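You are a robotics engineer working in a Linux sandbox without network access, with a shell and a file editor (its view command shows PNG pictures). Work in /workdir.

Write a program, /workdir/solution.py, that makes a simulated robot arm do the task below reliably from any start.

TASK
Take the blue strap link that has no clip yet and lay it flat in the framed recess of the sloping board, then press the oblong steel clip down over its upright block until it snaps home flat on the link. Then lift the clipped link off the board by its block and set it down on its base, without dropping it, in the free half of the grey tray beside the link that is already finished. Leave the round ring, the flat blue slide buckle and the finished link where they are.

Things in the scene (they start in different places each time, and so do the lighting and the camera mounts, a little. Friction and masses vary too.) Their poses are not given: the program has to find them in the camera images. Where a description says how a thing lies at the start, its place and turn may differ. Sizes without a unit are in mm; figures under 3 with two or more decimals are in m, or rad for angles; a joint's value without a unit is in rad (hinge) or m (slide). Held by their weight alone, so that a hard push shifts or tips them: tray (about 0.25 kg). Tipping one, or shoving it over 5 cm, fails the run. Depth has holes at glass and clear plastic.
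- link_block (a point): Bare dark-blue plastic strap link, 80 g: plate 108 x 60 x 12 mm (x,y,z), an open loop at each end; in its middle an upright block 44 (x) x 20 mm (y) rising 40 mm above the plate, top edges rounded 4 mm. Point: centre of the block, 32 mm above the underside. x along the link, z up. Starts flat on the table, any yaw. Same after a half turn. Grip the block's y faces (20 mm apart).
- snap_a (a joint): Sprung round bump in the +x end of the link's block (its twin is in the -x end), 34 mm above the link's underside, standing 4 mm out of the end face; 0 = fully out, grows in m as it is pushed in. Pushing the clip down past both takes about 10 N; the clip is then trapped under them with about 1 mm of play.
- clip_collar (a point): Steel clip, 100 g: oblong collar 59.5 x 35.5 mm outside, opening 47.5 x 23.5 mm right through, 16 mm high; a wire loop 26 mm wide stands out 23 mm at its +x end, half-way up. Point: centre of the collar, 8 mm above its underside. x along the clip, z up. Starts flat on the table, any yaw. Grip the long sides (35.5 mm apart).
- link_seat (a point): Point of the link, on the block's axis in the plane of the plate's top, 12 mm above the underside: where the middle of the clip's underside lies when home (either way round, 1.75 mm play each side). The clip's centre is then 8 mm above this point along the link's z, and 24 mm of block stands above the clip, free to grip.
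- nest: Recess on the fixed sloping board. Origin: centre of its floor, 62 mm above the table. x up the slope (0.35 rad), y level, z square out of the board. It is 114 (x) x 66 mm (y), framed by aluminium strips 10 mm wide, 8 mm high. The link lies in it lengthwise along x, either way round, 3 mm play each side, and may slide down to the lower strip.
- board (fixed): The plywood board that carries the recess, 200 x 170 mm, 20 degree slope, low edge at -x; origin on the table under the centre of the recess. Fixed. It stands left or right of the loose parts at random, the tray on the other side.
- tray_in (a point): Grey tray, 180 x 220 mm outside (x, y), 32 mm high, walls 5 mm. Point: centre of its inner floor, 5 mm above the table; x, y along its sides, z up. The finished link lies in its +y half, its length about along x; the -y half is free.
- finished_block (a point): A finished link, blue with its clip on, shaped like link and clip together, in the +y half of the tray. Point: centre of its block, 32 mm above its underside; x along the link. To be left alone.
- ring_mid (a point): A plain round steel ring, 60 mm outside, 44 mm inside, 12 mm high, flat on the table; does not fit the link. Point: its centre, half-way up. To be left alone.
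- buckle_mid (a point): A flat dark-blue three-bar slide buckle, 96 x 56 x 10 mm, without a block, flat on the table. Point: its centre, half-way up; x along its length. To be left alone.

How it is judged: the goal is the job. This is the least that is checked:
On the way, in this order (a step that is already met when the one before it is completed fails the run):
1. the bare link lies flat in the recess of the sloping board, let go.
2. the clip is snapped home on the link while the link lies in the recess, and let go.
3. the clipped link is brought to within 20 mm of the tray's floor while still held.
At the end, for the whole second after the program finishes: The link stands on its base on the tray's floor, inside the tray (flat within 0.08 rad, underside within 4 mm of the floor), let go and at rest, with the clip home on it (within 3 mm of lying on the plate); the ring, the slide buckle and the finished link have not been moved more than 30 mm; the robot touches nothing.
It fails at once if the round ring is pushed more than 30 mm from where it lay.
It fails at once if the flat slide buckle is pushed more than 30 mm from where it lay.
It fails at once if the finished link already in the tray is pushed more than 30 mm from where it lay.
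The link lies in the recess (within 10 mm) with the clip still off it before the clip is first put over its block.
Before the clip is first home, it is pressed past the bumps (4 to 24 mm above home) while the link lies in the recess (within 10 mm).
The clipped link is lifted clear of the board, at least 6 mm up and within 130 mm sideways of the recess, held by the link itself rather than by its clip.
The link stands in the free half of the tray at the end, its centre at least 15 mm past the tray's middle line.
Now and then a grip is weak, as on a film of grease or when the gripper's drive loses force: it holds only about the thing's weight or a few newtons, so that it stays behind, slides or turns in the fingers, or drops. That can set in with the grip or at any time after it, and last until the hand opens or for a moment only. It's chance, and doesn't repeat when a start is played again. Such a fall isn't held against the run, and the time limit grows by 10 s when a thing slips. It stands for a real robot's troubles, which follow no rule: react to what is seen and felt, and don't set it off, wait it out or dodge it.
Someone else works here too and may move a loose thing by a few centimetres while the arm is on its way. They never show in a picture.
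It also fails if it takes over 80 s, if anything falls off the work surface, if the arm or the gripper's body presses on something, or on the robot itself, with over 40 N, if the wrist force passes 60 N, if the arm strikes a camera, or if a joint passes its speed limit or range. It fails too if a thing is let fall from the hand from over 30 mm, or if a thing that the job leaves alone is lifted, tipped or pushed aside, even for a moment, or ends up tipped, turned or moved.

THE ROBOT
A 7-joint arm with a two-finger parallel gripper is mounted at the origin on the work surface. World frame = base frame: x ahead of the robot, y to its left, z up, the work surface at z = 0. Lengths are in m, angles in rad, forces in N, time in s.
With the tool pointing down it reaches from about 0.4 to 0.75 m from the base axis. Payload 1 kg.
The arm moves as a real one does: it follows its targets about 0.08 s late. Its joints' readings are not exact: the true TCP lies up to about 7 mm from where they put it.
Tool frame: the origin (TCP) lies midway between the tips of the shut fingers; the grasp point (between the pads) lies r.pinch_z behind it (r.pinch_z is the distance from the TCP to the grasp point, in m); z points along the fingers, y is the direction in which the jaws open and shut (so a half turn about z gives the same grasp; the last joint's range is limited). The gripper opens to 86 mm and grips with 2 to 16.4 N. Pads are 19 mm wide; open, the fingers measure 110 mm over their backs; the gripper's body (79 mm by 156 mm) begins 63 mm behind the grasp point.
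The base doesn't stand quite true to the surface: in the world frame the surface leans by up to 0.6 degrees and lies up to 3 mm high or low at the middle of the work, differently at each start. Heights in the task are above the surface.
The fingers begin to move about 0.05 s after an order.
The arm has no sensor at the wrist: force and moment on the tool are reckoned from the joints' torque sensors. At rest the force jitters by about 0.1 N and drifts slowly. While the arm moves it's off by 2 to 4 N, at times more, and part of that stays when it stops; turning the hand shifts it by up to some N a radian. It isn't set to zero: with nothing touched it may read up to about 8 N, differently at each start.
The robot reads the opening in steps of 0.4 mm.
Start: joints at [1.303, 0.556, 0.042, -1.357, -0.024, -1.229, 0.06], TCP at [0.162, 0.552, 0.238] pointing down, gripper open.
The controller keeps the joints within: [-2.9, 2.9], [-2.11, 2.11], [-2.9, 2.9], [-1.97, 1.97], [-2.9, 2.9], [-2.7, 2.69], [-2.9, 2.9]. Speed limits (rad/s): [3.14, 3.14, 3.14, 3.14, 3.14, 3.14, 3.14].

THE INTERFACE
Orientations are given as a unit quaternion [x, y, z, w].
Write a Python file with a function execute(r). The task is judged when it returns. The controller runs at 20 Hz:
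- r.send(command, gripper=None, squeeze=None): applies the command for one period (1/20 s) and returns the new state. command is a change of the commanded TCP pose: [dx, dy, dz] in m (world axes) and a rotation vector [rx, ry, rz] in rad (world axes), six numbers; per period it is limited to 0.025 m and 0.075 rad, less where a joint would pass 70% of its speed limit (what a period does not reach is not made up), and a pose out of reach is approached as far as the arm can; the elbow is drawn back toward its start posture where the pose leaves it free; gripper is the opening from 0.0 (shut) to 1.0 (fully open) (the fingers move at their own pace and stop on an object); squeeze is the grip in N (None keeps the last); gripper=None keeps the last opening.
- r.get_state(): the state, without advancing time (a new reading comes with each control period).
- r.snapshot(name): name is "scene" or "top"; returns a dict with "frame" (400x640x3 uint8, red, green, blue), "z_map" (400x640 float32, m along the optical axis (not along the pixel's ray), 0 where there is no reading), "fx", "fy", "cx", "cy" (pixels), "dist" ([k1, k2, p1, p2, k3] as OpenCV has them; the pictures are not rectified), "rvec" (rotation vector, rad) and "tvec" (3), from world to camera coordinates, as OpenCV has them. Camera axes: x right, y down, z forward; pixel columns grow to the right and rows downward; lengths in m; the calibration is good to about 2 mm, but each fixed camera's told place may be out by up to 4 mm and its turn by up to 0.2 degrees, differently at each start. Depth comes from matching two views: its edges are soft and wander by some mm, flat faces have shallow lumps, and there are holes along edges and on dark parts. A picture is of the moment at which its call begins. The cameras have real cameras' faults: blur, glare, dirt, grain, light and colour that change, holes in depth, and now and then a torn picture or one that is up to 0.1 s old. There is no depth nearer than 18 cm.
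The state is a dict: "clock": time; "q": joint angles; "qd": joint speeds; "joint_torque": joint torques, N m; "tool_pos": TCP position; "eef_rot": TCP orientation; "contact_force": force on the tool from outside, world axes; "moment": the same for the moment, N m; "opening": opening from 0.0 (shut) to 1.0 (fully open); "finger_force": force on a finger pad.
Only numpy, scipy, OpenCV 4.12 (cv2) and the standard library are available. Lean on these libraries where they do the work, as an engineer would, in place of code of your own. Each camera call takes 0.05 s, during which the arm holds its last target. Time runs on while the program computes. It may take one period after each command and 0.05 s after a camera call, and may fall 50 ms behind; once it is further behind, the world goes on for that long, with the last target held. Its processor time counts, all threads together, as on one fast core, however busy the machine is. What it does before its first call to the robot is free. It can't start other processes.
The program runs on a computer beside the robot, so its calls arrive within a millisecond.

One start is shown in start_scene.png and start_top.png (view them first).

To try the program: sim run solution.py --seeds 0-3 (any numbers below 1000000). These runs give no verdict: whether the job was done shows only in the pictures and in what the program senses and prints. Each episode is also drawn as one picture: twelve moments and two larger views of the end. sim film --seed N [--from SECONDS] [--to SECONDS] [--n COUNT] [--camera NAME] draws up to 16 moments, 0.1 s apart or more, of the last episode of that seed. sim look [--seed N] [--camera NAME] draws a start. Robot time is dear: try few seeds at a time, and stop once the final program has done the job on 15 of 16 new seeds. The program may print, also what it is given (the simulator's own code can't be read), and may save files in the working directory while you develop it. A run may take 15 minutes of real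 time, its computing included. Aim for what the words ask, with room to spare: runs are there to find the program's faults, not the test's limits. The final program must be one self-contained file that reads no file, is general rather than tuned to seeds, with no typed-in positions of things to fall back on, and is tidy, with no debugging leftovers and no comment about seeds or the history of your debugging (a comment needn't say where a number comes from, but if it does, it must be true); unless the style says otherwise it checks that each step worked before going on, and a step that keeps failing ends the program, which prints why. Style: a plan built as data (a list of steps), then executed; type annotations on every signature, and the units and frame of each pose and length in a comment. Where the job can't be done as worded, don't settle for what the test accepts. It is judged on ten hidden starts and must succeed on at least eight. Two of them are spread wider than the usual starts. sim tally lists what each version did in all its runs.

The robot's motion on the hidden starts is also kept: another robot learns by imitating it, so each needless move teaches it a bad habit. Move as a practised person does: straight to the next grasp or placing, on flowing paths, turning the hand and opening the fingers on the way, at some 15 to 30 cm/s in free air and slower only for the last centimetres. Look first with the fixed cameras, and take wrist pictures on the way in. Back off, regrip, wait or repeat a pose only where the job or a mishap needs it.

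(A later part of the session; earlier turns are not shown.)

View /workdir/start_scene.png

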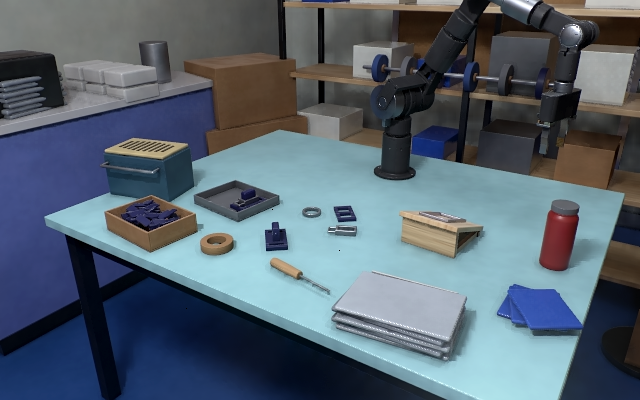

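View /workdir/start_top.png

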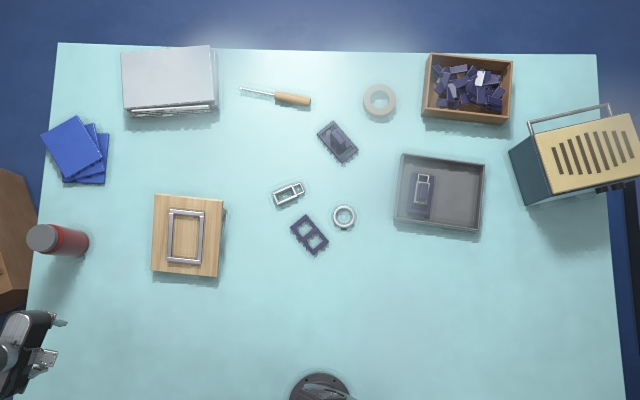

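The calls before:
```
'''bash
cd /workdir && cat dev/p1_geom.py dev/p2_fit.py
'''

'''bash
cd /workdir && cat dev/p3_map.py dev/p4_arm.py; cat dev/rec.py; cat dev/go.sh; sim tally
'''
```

```text
from __future__ import annotations

from collections import deque
from dataclasses import dataclass, field
from functools import cache
from typing import Any, Callable, Iterable, Sequence

import cv2
import numpy as np
from scipy import ndimage
from scipy.spatial.transform import Rotation

Array = np.ndarray
Pose = np.ndarray  # 4 x 4 rigid transform, translation in m
MM = 0.001


# --------------------------------------------------------------------------- poses

def pose(xyz: Sequence[float] = (0, 0, 0), turn: Sequence[float] = (0, 0, 0)) -> Pose:
    """Pose from a translation (m) and a rotation vector (rad), both in the parent frame."""
    out = np.eye(4)
    out[:3, :3] = cv2.Rodrigues(np.array(turn, float))[0]
    out[:3, 3] = xyz
    return out


def inverse(a: Pose) -> Pose:
    return np.linalg.inv(a)


def apply(a: Pose, points: Array) -> Array:
    """Points (m) in the frame of `a`, expressed in its parent frame."""
    return points @ a[:3, :3].T + a[:3, 3]


def difference(a: Pose, b: Pose) -> Array:
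    """Shift (m) and rotation vector (rad) that take `b` to `a`, along the parent's axes."""
    return np.r_[a[:3, 3] - b[:3, 3], Rotation.from_matrix(a[:3, :3] @ b[:3, :3].T).as_rotvec()]


def moved(a: Pose, change: Array) -> Pose:
    """`a` shifted by change[:3] (m) and turned by change[3:] (rad), along the parent's axes."""
    out = pose(a[:3, 3] + change[:3], change[3:])
    out[:3, :3] = out[:3, :3] @ a[:3, :3]
    return out


def shifted(a: Pose, shift: Array) -> Pose:
    """`a` shifted (m) along the parent's axes."""
    return moved(a, np.r_[shift, 0, 0, 0])


def above(a: Pose, height: float) -> Pose:
    """`a` shifted by `height` (m) along its own z."""
    return a @ pose((0, 0, height))


def yaw_of(a: Pose) -> float:
    """Heading (rad) of the x axis of `a` about the parent's z."""
    return float(np.arctan2(a[1, 0], a[0, 0]))


# --------------------------------------------------------------------------- shapes

@dataclass
class Prism:
    """Convex counter-clockwise outline (x, y) drawn out from z0 to z1; mm, part frame."""
    outline: Array
    z0: float
    z1: float

    def planes(self) -> Array:
        """Rows (normal, offset in m) with normal . p <= offset inside: sides, top, bottom."""
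        along = np.roll(self.outline, -1, 0) - self.outline
        normal = np.c_[along[:, 1], -along[:, 0]] / np.linalg.norm(along, axis=1)[:, None]
        sides = np.c_[normal, np.zeros(len(normal)), (normal * self.outline).sum(1) * MM]
        return np.vstack([sides, [0, 0, 1, self.z1 * MM], [0, 0, -1, -self.z0 * MM]])

    def edges(self) -> Iterable[tuple[Array, Array, Array, Array]]:
        """Both ends of each edge (m, part frame) and the normals of its two faces."""
        normals = self.planes()[:, :3]
        for i, (a, b) in enumerate(zip(self.outline, np.roll(self.outline, -1, 0))):
            before = normals[(i - 1) % len(self.outline)]
            yield np.r_[a, self.z1] * MM, np.r_[b, self.z1] * MM, normals[-2], normals[i]
            yield np.r_[a, self.z0] * MM, np.r_[b, self.z0] * MM, normals[-1], normals[i]
            yield np.r_[a, self.z0] * MM, np.r_[a, self.z1] * MM, before, normals[i]


def box(x0: float, x1: float, y0: float, y1: float, z0: float, z1: float) -> Prism:
    """Box between the given faces (mm, part frame)."""
    return Prism(np.array([(x0, y0), (x1, y0), (x1, y1), (x0, y1)], float), z0, z1)


def frame(half_x: float, half_y: float, wall: float, z0: float, z1: float) -> list[Prism]:
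    """Four walls round a centred opening of the given half sizes (mm, part frame)."""
    x, y = half_x + wall, half_y + wall
    return [box(-x, x, half_y, y, z0, z1), box(-x, x, -y, -half_y, z0, z1),
            box(half_x, x, -half_y, half_y, z0, z1), box(-x, -half_x, -half_y, half_y, z0, z1)]


def rounded(half_x: float, half_y: float, radius: float, z0: float, z1: float) -> Prism:
    """Centred box whose upright edges are rounded (mm, part frame)."""
    corners = [(half_x - radius, half_y - radius) * np.array(sign)
               + radius * np.array([np.cos(angle), np.sin(angle)])
               for quarter, sign in enumerate([(1, 1), (-1, 1), (-1, -1), (1, -1)])
               for angle in (quarter + np.linspace(0, 1, 5)) * np.pi / 2]
    return Prism(np.array(corners), z0, z1)


# What marks an edge: any change of colour, a darker inside, or an inside that is greyer and
# lighter than the table. The last two weigh red, green and blue, each relative to the table's.
ANY, DARK, STEEL = range(3)
TINTS = np.array([(0, 0, 0), (0.4, 0.8, -0.2), (-2.9, 1.3, 1.3)], np.float32)


class Shape:
    """A union of prisms whose edges are cut into short pieces (m, part frame).

    `outline` is the mark of its silhouette and `rim`, if given, that of its top faces' edges.
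    """

    def __init__(self, prisms: list[Prism], outline: int, rim: int | None = None,
                 piece: float = 8 * MM) -> None:
        self.prisms, self.outline, self.rim = prisms, outline, rim
        self.solids = [prism.planes() for prism in prisms]
        rows = []
        for a, b, first, second in (edge for prism in prisms for edge in prism.edges()):
            count = max(1, round(np.linalg.norm(b - a) / piece))
            rows += [(a + (b - a) * (k + 0.5) / count, (b - a) / count, first, second)
                     for k in range(count)]
        mid, span, first, second = np.array(rows).transpose(1, 0, 2)
        aside = (first - second) * 0.3 * MM
        real = ~(self.contains(mid + aside) | self.contains(mid - aside))  # drop the seams
        self.mid, self.span, self.first, self.second = (a[real] for a in (mid, span, first, second))

    def contains(self, points: Array) -> Array:
        """Which points (m, part frame) lie inside."""
        return np.any([(points @ s[:, :3].T < s[:, 3] - 1e-6).all(1) for s in self.solids], 0)

    def hides(self, points: Array, eye: Array) -> Array:
        """Which points the shape hides from `eye` (both m, part frame)."""
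        hidden = np.zeros(len(points), bool)
        for solid in self.solids:
            rate = (eye - points) @ solid[:, :3].T + 1e-12
            cross = (solid[:, 3] - points @ solid[:, :3].T) / rate
            enter = np.where(rate < 0, cross, 0).max(1)
            hidden |= enter < np.where(rate > 0, cross, 1).min(1)
        return hidden

    def heights(self, x: Array, y: Array) -> Array:
        """Height (mm) of the top surface over the points x, y (mm, part frame)."""
        out = np.zeros(x.shape, np.float32)
        for prism, solid in zip(self.prisms, self.solids):
            inside = np.all([a * x + b * y < d / MM for a, b, _, d in solid[:-2]], 0)
            out[inside] = np.maximum(out[inside], prism.z1)
        return out


def link_prisms() -> list[Prism]:
    """The bare link (mm, link frame: origin in the middle of its underside)."""
    return [*frame(45, 21, 9, 0, 12), box(-33, 33, -21, 21, 0, 12), box(-22, 22, -10, 10, 12, 51.5)]


def collar_prisms(base: float) -> list[Prism]:
    """The clip's collar with its underside at z = `base` (mm, clip or link frame)."""
    return frame(23.75, 11.75, 6, base, base + 16)


def finger_prisms(gap: float) -> list[Prism]:
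    """Both fingers with `gap` (mm) between the pads (mm, hand frame)."""
    inner = gap / 2
    return [box(-9.5, 9.5, *sorted((side * near, side * far)), z0, z1) for side in (-1, 1)
            for near, far, z0, z1 in ((inner, inner + 8, 0, 28), (inner + 2, inner + 14, 28, 85))]


# The clip's frame has its origin in the middle of its underside. The hand's frame has its origin
# at the TCP, x as the tool's x, and z from the fingertips towards the wrist.
WIRE_LOOP = [box(29.75, 52.75, 10.5, 15, 5.5, 10.5), box(29.75, 52.75, -15, -10.5, 5.5, 10.5),
             box(48.25, 52.75, -10.5, 10.5, 5.5, 10.5)]
LINK = Shape(link_prisms(), DARK)
CLIP = Shape(collar_prisms(0) + WIRE_LOOP, DARK, STEEL, piece=6 * MM)
CLIPPED_LINK = Shape(link_prisms() + collar_prisms(12), DARK)
HAND = Shape([rounded(22, 76, 16.25, 97, 166)], ANY, ANY)  # the gripper's body
NEST = Shape([box(-99.5, 99.5, -84.5, 84.5, -11.5, 0), *frame(57, 33, 10, 0, 8)], ANY, ANY, piece=12 * MM)
TRAY = Shape([*frame(85, 105, 5, 0, 32), box(-85, 85, -105, 105, 0, 5)], ANY, ANY, piece=15 * MM)


@cache
def fingers(gap: int) -> Shape:
    """The fingers with `gap` (mm) between the pads (hand frame)."""
    return Shape(finger_prisms(gap), ANY, piece=1.0)


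# --------------------------------------------------------------------------- edge fitting

# Points (m, world) spread over the part of the surface that the arm can reach.
WORK_AREA = np.mgrid[0.3:0.75:16j, -0.45:0.45:25j, 0:1].reshape(3, -1).T


class View:
    """One picture. `correction` takes points from the seen frame to the camera's told world."""

    def __init__(self, shot: dict[str, Any], correction: Pose) -> None:
        self.depth = shot["z_map"]  # m along the optical axis
        self.matrix = np.array([[shot["fx"], 0, shot["cx"]], [0, shot["fy"], shot["cy"]], [0, 0, 1]])
        self.distortion = np.asarray(shot["dist"], float)
        self.to_camera = pose(shot["tvec"], shot["rvec"]) @ correction
        self.eye = inverse(self.to_camera)[:3, 3]  # m, seen frame
        self.nearest = cv2.erode(np.where(self.depth > 0, self.depth, 9).astype(np.float32),
                                 np.ones((5, 5), np.uint8))  # m, least depth round each pixel
        spots = self.project(WORK_AREA)[0]
        colour = np.median(sample(shot["frame"], spots[None])[0], axis=0) + 5
        self.image = shot["frame"] / colour.astype(np.float32)  # relative to the table's colour

    def project(self, points: Array) -> tuple[Array, Array, Array]:
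        """Pixels, depths (m) and pixels per m of motion for points (m, seen frame)."""
        local = apply(self.to_camera, points)
        pixels = cv2.projectPoints(local, np.zeros(3), np.zeros(3), self.matrix, self.distortion)[0]
        axes, depth = self.to_camera[:3, :3], local[:, 2, None, None]
        rate = self.matrix[0, 0] / depth * (axes[:2] - local[:, :2, None] / depth * axes[2])
        return pixels[:, 0], local[:, 2], rate


Placed = tuple[Shape, Pose]  # a shape and its pose in the seen frame


@dataclass
class Outline:
    """The pieces of a shape's edges that face one camera."""
    points: Array   # m, seen frame
    pixels: Array
    depth: Array    # m
    rate: Array     # pixels per m of motion in the seen frame
    span: Array     # pixels, from one end of the piece to the other
    normal: Array   # unit, in the picture, out of the part
    weight: Array
    mark: Array

    @staticmethod
    def of(view: View, shape: Shape, where: Pose, screens: Sequence[Placed]) -> Outline:
        eye = apply(inverse(where), view.eye)
        sight = eye - shape.mid
        first, second = (sight * shape.first).sum(1) > 0, (sight * shape.second).sum(1) > 0
        steep = shape.rim != STEEL or eye[2] > 0.27 * np.linalg.norm(eye)  # else the rim is too thin
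        rim = first & (shape.first[:, 2] > 0.5) & (shape.rim is not None and steep)
        use = (first ^ second) | rim
        mark = np.where(rim, shape.rim or ANY, shape.outline)[use]
        outward = (shape.first + shape.second)[use]
        away = np.where(rim[use, None], shape.second[use], outward)
        lifted = shape.mid[use] + outward * 0.3 * MM
        clear = ~shape.hides(lifted, eye)
        beside = lifted + outward * 1.2 * MM
        clear &= (mark != DARK) | ~shape.hides(beside, 2 * beside - eye)  # dark before dark
        for screen, at in screens:
            clear &= ~screen.hides(apply(inverse(at) @ where, lifted), apply(inverse(at), view.eye))
        if not clear.any():
            clear[0] = True
        points = apply(where, shape.mid[use][clear])
        pixels, depth, rate = view.project(points)
        span = np.einsum("nij,nj->ni", rate, shape.span[use][clear] @ where[:3, :3].T)
        length = np.linalg.norm(span, axis=1) + 1e-9
        normal = np.c_[span[:, 1], -span[:, 0]] / length[:, None]
        side = np.einsum("ni,nij,nj->n", normal, rate, away[clear] @ where[:3, :3].T)
        return Outline(points, pixels, depth, rate, span, normal * np.sign(side)[:, None],
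                       length / 3, mark[clear])


def contrast(gradient: Array, mark: int) -> Array:
    """Strength of an edge from the colour gradient (last axis) out of the part."""
    if mark == ANY:
        return np.sqrt(np.einsum("...c,...c->...", gradient, gradient) / 3)
    return np.maximum(gradient @ TINTS[mark], 0)


def sample(image: Array, pixels: Array) -> Array:
    """Bilinear values of `image` at an array of pixel positions (last axis: column, row)."""
    flat = pixels.reshape(-1, pixels.shape[-2], 2).astype(np.float32)
    values = cv2.remap(image, flat, None, cv2.INTER_LINEAR, borderMode=cv2.BORDER_REPLICATE)
    return values.reshape(pixels.shape[:-1] + image.shape[2:])


OCCLUSION_GAP = 55 * MM  # along the optical axis: anything this far in front of a shape hides it
EDGE_CONTRAST = 0.06     # gradient per pixel, as a share of the local brightness, of a fair edge


def search(views: Sequence[View], shape: Shape, starts: Sequence[Pose], reach: Sequence[float],
           screens: Sequence[Placed] = ()) -> Pose:
    """Best match of the edges among `starts`, each shifted up to `reach` (m, part frame)."""
    step = max(1.5 * MM, max(reach) / 25)
    axes = [np.linspace(-r, r, 2 * round(r / step) + 1) for r in reach]
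    shifts = np.stack(np.meshgrid(*axes), -1).reshape(-1, 3) @ starts[0][:3, :3].T
    scores = np.zeros((len(starts), len(shifts)))
    angles = np.arange(12, dtype=np.float32) * np.pi / 6
    for view in views:
        outlines = [Outline.of(view, shape, start, screens) for start in starts]
        moves = shifts @ outlines[0].rate.mean(0).T
        pad = int(np.abs(moves).max()) + 2
        every = np.vstack([outline.pixels for outline in outlines])
        low = np.floor(every.min(0)).astype(int) - pad
        width, height = np.ceil(every.max(0)).astype(int) + pad + 1 - low
        window = np.stack(np.meshgrid(np.arange(width), np.arange(height)), -1) + low
        patch = cv2.GaussianBlur(sample(view.image, window), (0, 0), 0.6)
        down, right = np.gradient(patch, axis=(0, 1))
        slopes = np.multiply.outer(np.cos(angles), right) + np.multiply.outer(np.sin(angles), down)
        marks = np.unique(np.concatenate([outline.mark for outline in outlines]))
        maps = np.array([contrast(slopes, mark) for mark in marks])
        maps *= (maps / (maps.max(1, keepdims=True) + 1e-6)) ** 3  # favour the edge's own direction
        maps /= maps + EDGE_CONTRAST * (patch.mean(2) + 0.15)
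        maps[..., sample(view.nearest, window) < outlines[0].depth.min() - OCCLUSION_GAP] = 0.3
        windows = np.lib.stride_tricks.sliding_window_view(maps, (2 * pad + 1,) * 2, (2, 3))
        for row, outline in zip(scores, outlines):
            column, line = (np.rint(outline.pixels).astype(int) - low - pad).T
            turn = np.rint(np.arctan2(*outline.normal.T[::-1]) / angles[1]).astype(int) % len(angles)
            total = np.tensordot(outline.weight, windows[np.searchsorted(marks, outline.mark), turn, line, column] - 0.3, 1)
            row += ndimage.map_coordinates(total, (moves + pad).T[::-1], order=1)
    which, where = np.unravel_index(scores.argmax(), scores.shape)
    return shifted(starts[which], shifts[where])


def edge_offsets(view: View, outline: Outline) -> tuple[Array, Array]:
    """Offsets (pixels) and strengths (0 to 1) of the edges found across each piece."""
    across = np.arange(-4, 4.01, 0.5)
    along = np.array([-0.33, 0, 0.33])
    pixels = (outline.pixels[:, None, None] + along[:, None, None] * outline.span[:, None, None]
              + across[:, None] * outline.normal[:, None, None])
    colour = sample(view.image, pixels).mean(1)
    slope = ndimage.gaussian_filter1d(colour, 1.0, axis=1, order=1) * 2
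    power = np.choose(outline.mark[:, None], [contrast(slope, mark) for mark in (ANY, DARK, STEEL)])
    left, middle, right = power[:, :-2], power[:, 1:-1], power[:, 2:]
    offsets = across[1:-1] + 0.25 * (left - right) / np.minimum(left - 2 * middle + right, -1e-6)
    fair = EDGE_CONTRAST * (colour.mean((1, 2))[:, None] + 0.15)
    strength = ((middle > left) & (middle >= right)) * middle**2 / (middle**2 + fair**2)
    hidden = sample(view.nearest, outline.pixels[None])[0] < outline.depth.min() - OCCLUSION_GAP
    strength[hidden] = np.nan
    return offsets, strength


@dataclass
class Fit:
    where: Pose     # seen frame
    support: float  # share of the unhidden outline that lies on edges
    spread: Array   # standard deviations: m along, and rad about, the axes of `where`


def refine(views: Sequence[View], placed: Sequence[Placed], start: Pose, prior: Sequence[float],
           screens: Sequence[Placed] = (), expected: Pose | None = None) -> Fit:
    """Move a frame, and the shapes placed in it, until their edges lie on those in the pictures.

    `prior` holds the standard deviations (m along, rad about the frame's axes) round `expected`.
    """
    scale = np.array(prior, float)
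    expected = start if expected is None else expected
    where = start
    for widths in ((1.2, 1.0, 0.8, 0.7), (0.7, 0.6, 0.5, 0.5)):  # pixels
        rows = []
        for view in views:
            for shape, at in placed:
                outline = Outline.of(view, shape, where @ at, screens)
                push = np.einsum("ni,nij->nj", outline.normal, outline.rate) @ where[:3, :3]
                lever = apply(inverse(where), outline.points)
                rows.append((np.c_[push, np.cross(lever, push)] * scale, outline.weight,
                             *edge_offsets(view, outline)))
        slope, weight, offsets, strength = (np.concatenate(column) for column in zip(*rows))
        weight = weight * np.isfinite(strength[:, 0])
        strength = np.nan_to_num(strength)
        drift = difference(inverse(expected) @ where, np.eye(4)) / np.maximum(scale, 1e-9) * (scale > 0)
        change = np.zeros(6)
        for width in widths:
            miss = offsets - (slope @ change)[:, None]
            vote = strength * np.exp(-0.5 * (miss / width) ** 2)
            total = vote.sum(1)
            trust = weight * total / (total + 0.2)
            target = (vote * offsets).sum(1) / (total + 1e-9)
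            information = slope.T * trust @ slope + np.eye(6)
            change = np.linalg.solve(information, slope.T @ (trust * target) - drift)
        where = where @ pose(*np.split(change * scale, 2))
    support = float((weight * np.minimum(total, 1)).sum() / (weight.sum() + 1))
    return Fit(where, support, np.sqrt(np.diag(np.linalg.inv(information))) * scale)
```

```text


# --------------------------------------------------------------------------- height map

CELL = 4 * MM
MAP_CORNER = np.array([0.12, -0.66])  # m, seen frame: x and y of cell (0, 0)
MAP_CELLS = (200, 330)
SLOPE = 0.35                          # rad, of the board
BOARD_TO_NEST = pose((0, 0, 62 * MM), (0, -SLOPE, 0))


def cloud(view: View) -> Array:
    """The points (m, seen frame) at which a picture has depth."""
    rows, columns = np.nonzero(view.depth)
    rays = cv2.undistortPoints(np.c_[columns, rows][:, None].astype(np.float32),
                               view.matrix, view.distortion)[:, 0]
    return apply(inverse(view.to_camera), np.c_[rays, np.ones(len(rays))] * view.depth[rows, columns, None])


def table_under(points: Array) -> Pose:
    """Frame on the work surface under the origin, z square to it (seen frame)."""
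    inside = ((points[:, :2] > WORK_AREA.min(0)[:2]) & (points[:, :2] < WORK_AREA.max(0)[:2])).all(1)
    x, y, z = points[inside][::5].T
    terms, plane = np.c_[x, y, np.ones(len(x))], np.zeros(3)
    for band in (20 * MM, 10 * MM, 6 * MM, 6 * MM):
        near = np.abs(terms @ plane - z) < band
        plane = np.linalg.lstsq(terms[near], z[near])[0]
    return pose((0, 0, plane[2]), (plane[1], -plane[0], 0))


def height_map(points: Array, table: Pose) -> Array:
    """Heights (mm) above the table on the map's grid."""
    local = apply(inverse(table), points)
    cells = np.rint((local[:, :2] - MAP_CORNER) / CELL).astype(int)
    inside = ((cells >= 0) & (cells < MAP_CELLS)).all(1)
    index = np.ravel_multi_index(cells[inside].T, MAP_CELLS)
    total, count = (cv2.GaussianBlur(np.bincount(index, values, np.prod(MAP_CELLS)).reshape(MAP_CELLS), (0, 0), 0.5)
                    for values in (local[inside, 2] / MM, np.ones(len(index))))
    return np.clip(total / np.maximum(count, 1e-6), -20, 400).astype(np.float32)


def cell_centres(where: Pose) -> tuple[Array, Array]:
    """x and y (m) of every cell of the map in the level frame `where` (given in the seen frame)."""
    offsets = np.stack(np.indices(MAP_CELLS), -1) * CELL + MAP_CORNER - where[:2, 3]
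    x, y = np.moveaxis(offsets @ pose(turn=(0, 0, yaw_of(where)))[:2, :2], -1, 0)
    return x, y


class Relief:
    """How a thing shows in the height map at each yaw: heights (mm) and the cells that count."""

    def __init__(self, heights: Callable[[Array, Array], Array], counts: Callable[[Array, Array], Array],
                 radius: float, yaws: Array) -> None:
        """The two functions take x, y (mm, thing's frame); `radius` is in mm, `yaws` in rad."""
        self.half = int(radius * MM / CELL)
        size = 2 * self.half + 1
        line = (np.arange(2 * size) - size + 0.5) * CELL / MM / 2
        x, y = np.meshgrid(line, line, indexing="ij")
        self.templates = []
        for yaw in yaws:
            local = x * np.cos(yaw) + y * np.sin(yaw), y * np.cos(yaw) - x * np.sin(yaw)
            soft = cv2.GaussianBlur(heights(*local).astype(np.float32), (0, 0), 1.5)
            self.templates.append((yaw, *(cv2.resize(a, (size, size), interpolation=cv2.INTER_AREA)
                                          for a in (soft, counts(*local).astype(np.float32)))))

    def best(self, heights: Array, table: Pose, barred: Array, count: int = 1) -> list[tuple[float, Pose]]:
        """The best separate matches: misfit (0 exact, 1 bare table) and pose (seen frame)."""
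        squares = heights * heights
        misfit = np.array([1 + (cv2.matchTemplate(squares, mask, cv2.TM_CCORR)
                                - 2 * cv2.matchTemplate(heights, mask * shape, cv2.TM_CCORR))
                           / (mask * shape * shape).sum() for _, shape, mask in self.templates])
        least = misfit.min(0)
        least[barred[self.half:-self.half, self.half:-self.half]] = np.inf
        found = []
        for _ in range(count):
            i, j = np.unravel_index(least.argmin(), least.shape)
            xy = MAP_CORNER + (np.array([i, j]) + self.half) * CELL
            yaw = self.templates[misfit[:, i, j].argmin()][0]
            found.append((float(least[i, j]), table @ pose((*xy, 0), (0, 0, yaw))))
            least[max(i - 8, 0):i + 9, max(j - 8, 0):j + 9] = np.inf
        return found


def within(half_x: float, half_y: float) -> Callable[[Array, Array], Array]:
    """Test for lying in a centred rectangle of the given half sizes (mm)."""
    return lambda x, y: (np.abs(x) < half_x) & (np.abs(y) < half_y)


HALF_TURN = np.arange(-9, 9) * np.pi / 18
LINK_RELIEF = Relief(LINK.heights, within(62, 38), 74, HALF_TURN)
CLIPPED_RELIEF = Relief(CLIPPED_LINK.heights, within(62, 38), 74, HALF_TURN)
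CLIP_RELIEF = Relief(Shape(collar_prisms(0), DARK).heights, within(40, 28), 52, HALF_TURN)
TRAY_RELIEF = Relief(TRAY.heights, lambda x, y: within(100, 120)(x, y) & ~within(75, 95)(x, y),
                     160, np.arange(-15, 15) * np.pi / 30)
BOARD_RELIEF = Relief(lambda x, y: (62 + x * np.tan(SLOPE)) * within(94, 85)(x, y), within(102, 93),
                      140, np.arange(-12, 13) * np.pi / 24)


# --------------------------------------------------------------------------- the arm

PERIOD = 0.05        # s
LAG = 0.078          # s by which the arm follows its targets
FULL_GAP = 86 * MM   # between the pads
SQUEEZE = 16.4       # N
CRUISE = 0.27        # m/s
TURN_RATE = 1.2      # rad/s
JOINT_RATE = 1.5     # rad/s: the pace drops above this, well before the controller cuts orders short
FOLDED_ELBOW = 1.9   # rad: near its stop, where the other joints must swing fast
START_TCP = (0.162, 0.552, 0.238)  # m, world frame: the controller's first target, pointing down
TOOL_TO_HAND = pose(turn=(np.pi, 0, 0))


class Setback(Exception):
    """A step did not work; the plan goes on from the step named `resume` (default: the same one)."""

    def __init__(self, why: str, resume: str | None = None) -> None:
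        super().__init__(why)
        self.resume = resume


class Arm:
    """Streams hand poses to the robot. All poses in and out are in the seen frame."""

    def __init__(self, robot: Any) -> None:
        self.robot = robot
        self.state = robot.get_state()
        self.offset = np.zeros(3)  # m: where the cameras see the hand, less where the joints put it
        self.gap_order = FULL_GAP  # m
        self.sent = pose(START_TCP, (0, 0, yaw_of(self.hand)))  # world frame: sum of the orders so far
        self.trim = np.zeros(6)    # m and rad, world axes: makes up for orders that were cut short
        self.doubt = 0.0           # 1 just after orders may have been cut short, then fading
        self.aims = deque([(self.clock - PERIOD, self.sent), (self.clock, self.sent)], maxlen=8)
        self.forces = deque([self.state["contact_force"]], maxlen=8)  # N, world axes

    @property
    def clock(self) -> float:
        return self.state["clock"]

    @property
    def gap(self) -> float:
        """Distance between the pads (m)."""
        return self.state["opening"] * FULL_GAP

    @property
    def hand(self) -> Pose:
        turn = Rotation.from_quat(self.state["eef_rot"]).as_rotvec()
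        return pose(self.state["tool_pos"] + self.offset, turn) @ TOOL_TO_HAND

    @property
    def aim(self) -> Pose:
        """The pose last asked for."""
        return shifted(self.aims[-1][1], self.offset)

    def look(self, camera: str) -> dict[str, Any]:
        shot = self.robot.snapshot(camera)
        self.state = self.robot.get_state()
        return shot

    def lag_error(self) -> Array:
        """Where the hand should be by now less where it is (m and rad, world axes)."""
        times = [time for time, _ in self.aims]
        index, share = divmod(np.interp(self.clock - LAG, times, range(len(times))), 1)
        earlier, later = (self.aims[min(int(index) + k, len(times) - 1)][1] for k in (0, 1))
        due = moved(earlier, share * difference(later, earlier))
        return difference(shifted(due, self.offset), self.hand)

    def step(self, aim: Pose, touching: bool = False) -> None:
        """Ask for `aim` for one period.

        The robot lags by some mm at speed and settles by itself, so only gross errors are trimmed
        out until the hand is slow. While `touching`, errors along the fingers are left alone.
        """
        error = self.lag_error()
        if touching:
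            error[:3] -= aim[:3, 2] * (error[:3] @ aim[:3, 2])
        if np.abs(self.state["qd"]).max() > 1.3 * JOINT_RATE:
            self.doubt = 1.0
        usual = np.repeat((9 * MM, 0.035), 3)  # m and rad
        small = np.clip(error, -usual, usual)
        self.trim += 0.15 * (error - small)
        if np.linalg.norm(difference(aim, self.aim)[:3]) < 0.05 * PERIOD:
            self.trim += (0.025 + 0.13 * self.doubt) * small
            self.doubt *= 0.93
        self.trim = np.clip(self.trim, -7 * usual, 7 * usual)
        aim = shifted(aim, -self.offset)
        order = difference(moved(aim, self.trim), self.sent)
        order /= max(1, np.linalg.norm(order[:3]) / 0.0249, np.linalg.norm(order[3:]) / 0.0749)
        self.sent = moved(self.sent, order)
        self.state = self.robot.send(order, self.gap_order / FULL_GAP, SQUEEZE)
        if self.clock - self.aims[-1][0] > 1.5 * PERIOD:  # the last target was held meanwhile
            self.aims.append((self.clock - PERIOD, self.aims[-1][1]))
        self.aims.append((self.clock, aim))
        self.forces.append(self.state["contact_force"])

    def pace(self, before: float) -> float:
        """Share of the planned speed that keeps the joints' speeds in bounds, given the last one."""
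        fastest = np.abs(self.state["qd"]).max() + 1e-6
        most = 1.0 if abs(self.state["q"][3]) < FOLDED_ELBOW else max(0.7, before - 0.1)
        return float(np.clip(before * (JOINT_RATE / fastest) ** 0.6, 0.3, min(most, before + 0.05)))

    def relax(self) -> None:
        """Stop pushing: from now on aim just above the height at which the hand is."""
        self.step(above(self.aim, (inverse(self.aim) @ self.hand)[2, 3] + 1 * MM), touching=True)

    def brake(self) -> None:
        """Let the present motion die away."""
        change = difference(self.aims[-1][1], self.aims[-2][1])
        for share in (0.7, 0.45, 0.25, 0.1, 0):
            self.step(moved(self.aim, share * change))

    def close(self) -> None:
        """Shut the fingers until they stop."""
        self.gap_order = 0.0
        gaps = [np.inf, np.inf]
        for count in range(20):
            self.step(self.aim, touching=True)
            gaps.append(self.gap)
            if count > 2 and (gaps[-3] - self.gap < 0.5 * MM or self.state["finger_force"] > 0.85 * SQUEEZE):
                break

    def open(self, gap: float) -> None:
        """Part the fingers to `gap` (m), returning as soon as they are clear of what they held."""
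        clear = min(gap - 1 * MM, self.gap + 6 * MM)
        self.gap_order = gap
        for _ in range(20):
            self.step(self.aim, touching=True)
            if self.gap > clear:
                break


class Path:
    """A timed hand path through `corners` (m, seen frame), with the corners rounded off."""

    def __init__(self, start: Pose, corners: Sequence[Array], goal: Pose, speed: float = 0.0,
                 straight: tuple[float, float] = (0.0, 0.0)) -> None:
        """`speed` (m/s) is that at the start; the hand neither turns nor swerves over the first
        and the last `straight` lengths (m)."""
        knots = [start[:3, 3]]
        for corner in corners:
            if min(np.linalg.norm(corner - knots[-1]), np.linalg.norm(corner - goal[:3, 3])) > 4 * MM:
                knots.append(corner)
        knots.append(goal[:3, 3] + 1e-6)
        legs = np.diff(knots, axis=0)
        lengths = np.linalg.norm(legs, axis=1)
        room = lengths / 2
        if len(legs) > 1:
            room[[0, -1]] = np.maximum(lengths[[0, -1]] - straight, 0.3 * lengths[[0, -1]])
        cuts = legs * (np.minimum(room, 0.07) / lengths)[:, None]
        t = np.linspace(0, 1, 24)[:, None]
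        dense = np.vstack([knots[0], *(knot - (1 - t) ** 2 * before + t**2 * after
                                       for knot, before, after in zip(knots[1:-1], cuts, cuts[1:])), knots[-1]])
        run = np.r_[0, np.cumsum(np.linalg.norm(np.diff(dense, axis=0), axis=1))]
        self.along = np.linspace(0, run[-1], max(16, int(run[-1] / (3 * MM))))  # m
        self.points = np.column_stack([np.interp(self.along, run, axis) for axis in dense.T])
        self.start, self.turn = start, difference(goal, start)[3:]
        first, last = np.minimum(straight, 0.3 * run[-1])
        share = np.clip((self.along - first) / (run[-1] - first - last), 0, 1)
        self.turned = share * share * (3 - 2 * share)

        ds = self.along[1]
        heading = np.gradient(self.points, ds, axis=0)
        bend = ndimage.uniform_filter1d(np.linalg.norm(np.gradient(heading, ds, axis=0), axis=1), 5)
        twist = np.gradient(self.turned, ds) * np.linalg.norm(self.turn)
        limit = np.minimum(np.minimum(CRUISE**2, 0.9 / (np.abs(bend) + 1e-6)), (TURN_RATE / (twist + 1e-6)) ** 2)
        limit = np.minimum(limit, (0.02 + 6 * (run[-1] - self.along)) ** 2)  # ease in without overshoot
        limit[0], limit[-1] = speed**2, 0
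        gain, loss = 2 * 0.8 * self.along, 2 * 0.45 * self.along  # accelerations in m/s^2
        limit = np.minimum(gain + np.minimum.accumulate(limit - gain),
                           np.minimum.accumulate((limit + loss)[::-1])[::-1] - loss)
        self.speeds = np.sqrt(np.maximum(limit, 0))
        self.times = np.r_[0, np.cumsum(2 * ds / (self.speeds[1:] + self.speeds[:-1]))]

    def at(self, time: float) -> Pose:
        point = np.array([np.interp(time, self.times, axis) for axis in self.points.T])
        return moved(self.start, np.r_[point - self.start[:3, 3], self.turn * np.interp(time, self.times, self.turned)])

    def left(self, time: float) -> float:
        """Length (m) still to go."""
        return float(self.along[-1] - np.interp(time, self.times, self.along))

    def velocity(self, time: float) -> Array:
        """m/s, seen frame."""
        return (self.at(time + 0.01) - self.at(time - 0.01))[:3, 3] / 0.02

# ---- development recorder
import pickle as _pk, time as _tm, os as _os
_L=dict(log=[],shots=[],fits=[],ev=[])
_STOP=50
class _Rec:
    def __init__(s,r): s.r=r
    def get_state(s): return s.r.get_state()
    def send(s,*a):
        if s.r.get_state()['clock']>_STOP: raise SystemError('dev stop')
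        st=s.r.send(*a); j=_L.get('job')
        _L['log'].append(dict(st,order=a[0],g=a[1],aim=j.arm.aims[-1][1],off=j.arm.offset.copy())); return st
    def snapshot(s,n):
        st=s.r.get_state(); sh=s.r.snapshot(n); _L['shots'].append(dict(cam=n,state=st,shot=dict(sh,z_map=(sh['z_map']*1e4).clip(0,65000).astype(np.uint16)))); return sh
_vi=View.__init__
def _v(s,shot,c): _vi(s,shot,c); s.id=len(_L['shots'])-1; s.corr=c
View.__init__=_v
_rf=refine
def refine(views,placed,start,prior,screens=(),expected=None):
    f=_rf(views,placed,start,prior,screens,expected); j=_L['job']
    nm={id(v):k for k,v in globals().items() if isinstance(v,Shape)}
    _L['fits'].append(dict(t=j.arm.clock,views=[(v.id,v.corr) for v in views],placed=[(nm[id(s)],p) for s,p in placed],start=start,prior=prior,where=f.where,support=f.support,by=__import__('sys')._getframe(1).f_code.co_name,hand=screens[0][1] if screens else None,gap=j.arm.gap,off=j.arm.offset.copy()))
    return f
_ji=Job.__init__
def _j(s,r): _L['job']=s; _ji(s,r)
Job.__init__=_j
_ex=execute
def execute(r):
    np.set_printoptions(precision=1,suppress=True)
    try: _ex(_Rec(r))
    finally:
        j=_L.pop('job'); _L.update(nest=j.nest,table=j.table,tray=j.tray.where)
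        n='%d_%d'%(j.nest[0,3]*100,j.nest[1,3]*100); n+='_%d'%(_tm.time()%100000); print('log',n)
        sh=_L['shots']; _L['shots']=sh[:45]; _L['more']=len(sh)
        for k in range(45,len(sh),45): _pk.dump(sh[k:k+45],open('/workdir/data/m_%s_%d.pkl'%(n,k),'wb'))
        _pk.dump(_L,open('/workdir/data/r_%s.pkl'%n,'wb'))
sh /workdir/dev/build.sh; cd /workdir; sim run ${2:-dev/run.py} --seeds $1 | grep -v -e 'done: [sgpl]' -e printed -e drawn | sed 's/(forces smoothed.*limit)//'
version 1, dev/cap.py: 2 runs, on seeds 0-1; peak wrist force 1 N, highest fall 0 mm, largest shift of a thing to be left alone 0 mm
version 2, dev/cap.py: 10 runs, on seeds 2-11; peak wrist force 2 N, highest fall 0 mm, largest shift of a thing to be left alone 0 mm
version 3, dev/x1.py: 1 runs, on seeds 2; peak wrist force 24 N, highest fall 0 mm, largest shift of a thing to be left alone 0 mm
version 4, dev/x2.py: 1 runs, on seeds 7; peak wrist force 1 N, highest fall 0 mm, largest shift of a thing to be left alone 0 mm
version 5, dev/run.py: 2 runs, on seeds 2-3; peak wrist force 20 N, highest fall 0 mm, largest shift of a thing to be left alone 0 mm
version 6, dev/run.py: 4 runs, on seeds 3-6; peak wrist force 36 N, highest fall 4 mm, largest shift of a thing to be left alone 2 mm
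version 7, dev/run2.py: 1 runs, on seeds 5; peak wrist force 21 N, highest fall 0 mm, largest shift of a thing to be left alone 0 mm
version 8, dev/run.py: 4 runs, on seeds 5-8; peak wrist force 20 N, highest fall 2 mm, largest shift of a thing to be left alone 0 mm
version 9, dev/run.py: 8 runs, on seeds 5-12; peak wrist force 18 N, highest fall 1 mm, largest shift of a thing to be left alone 0 mm
The program as it stands hasn't run.
```

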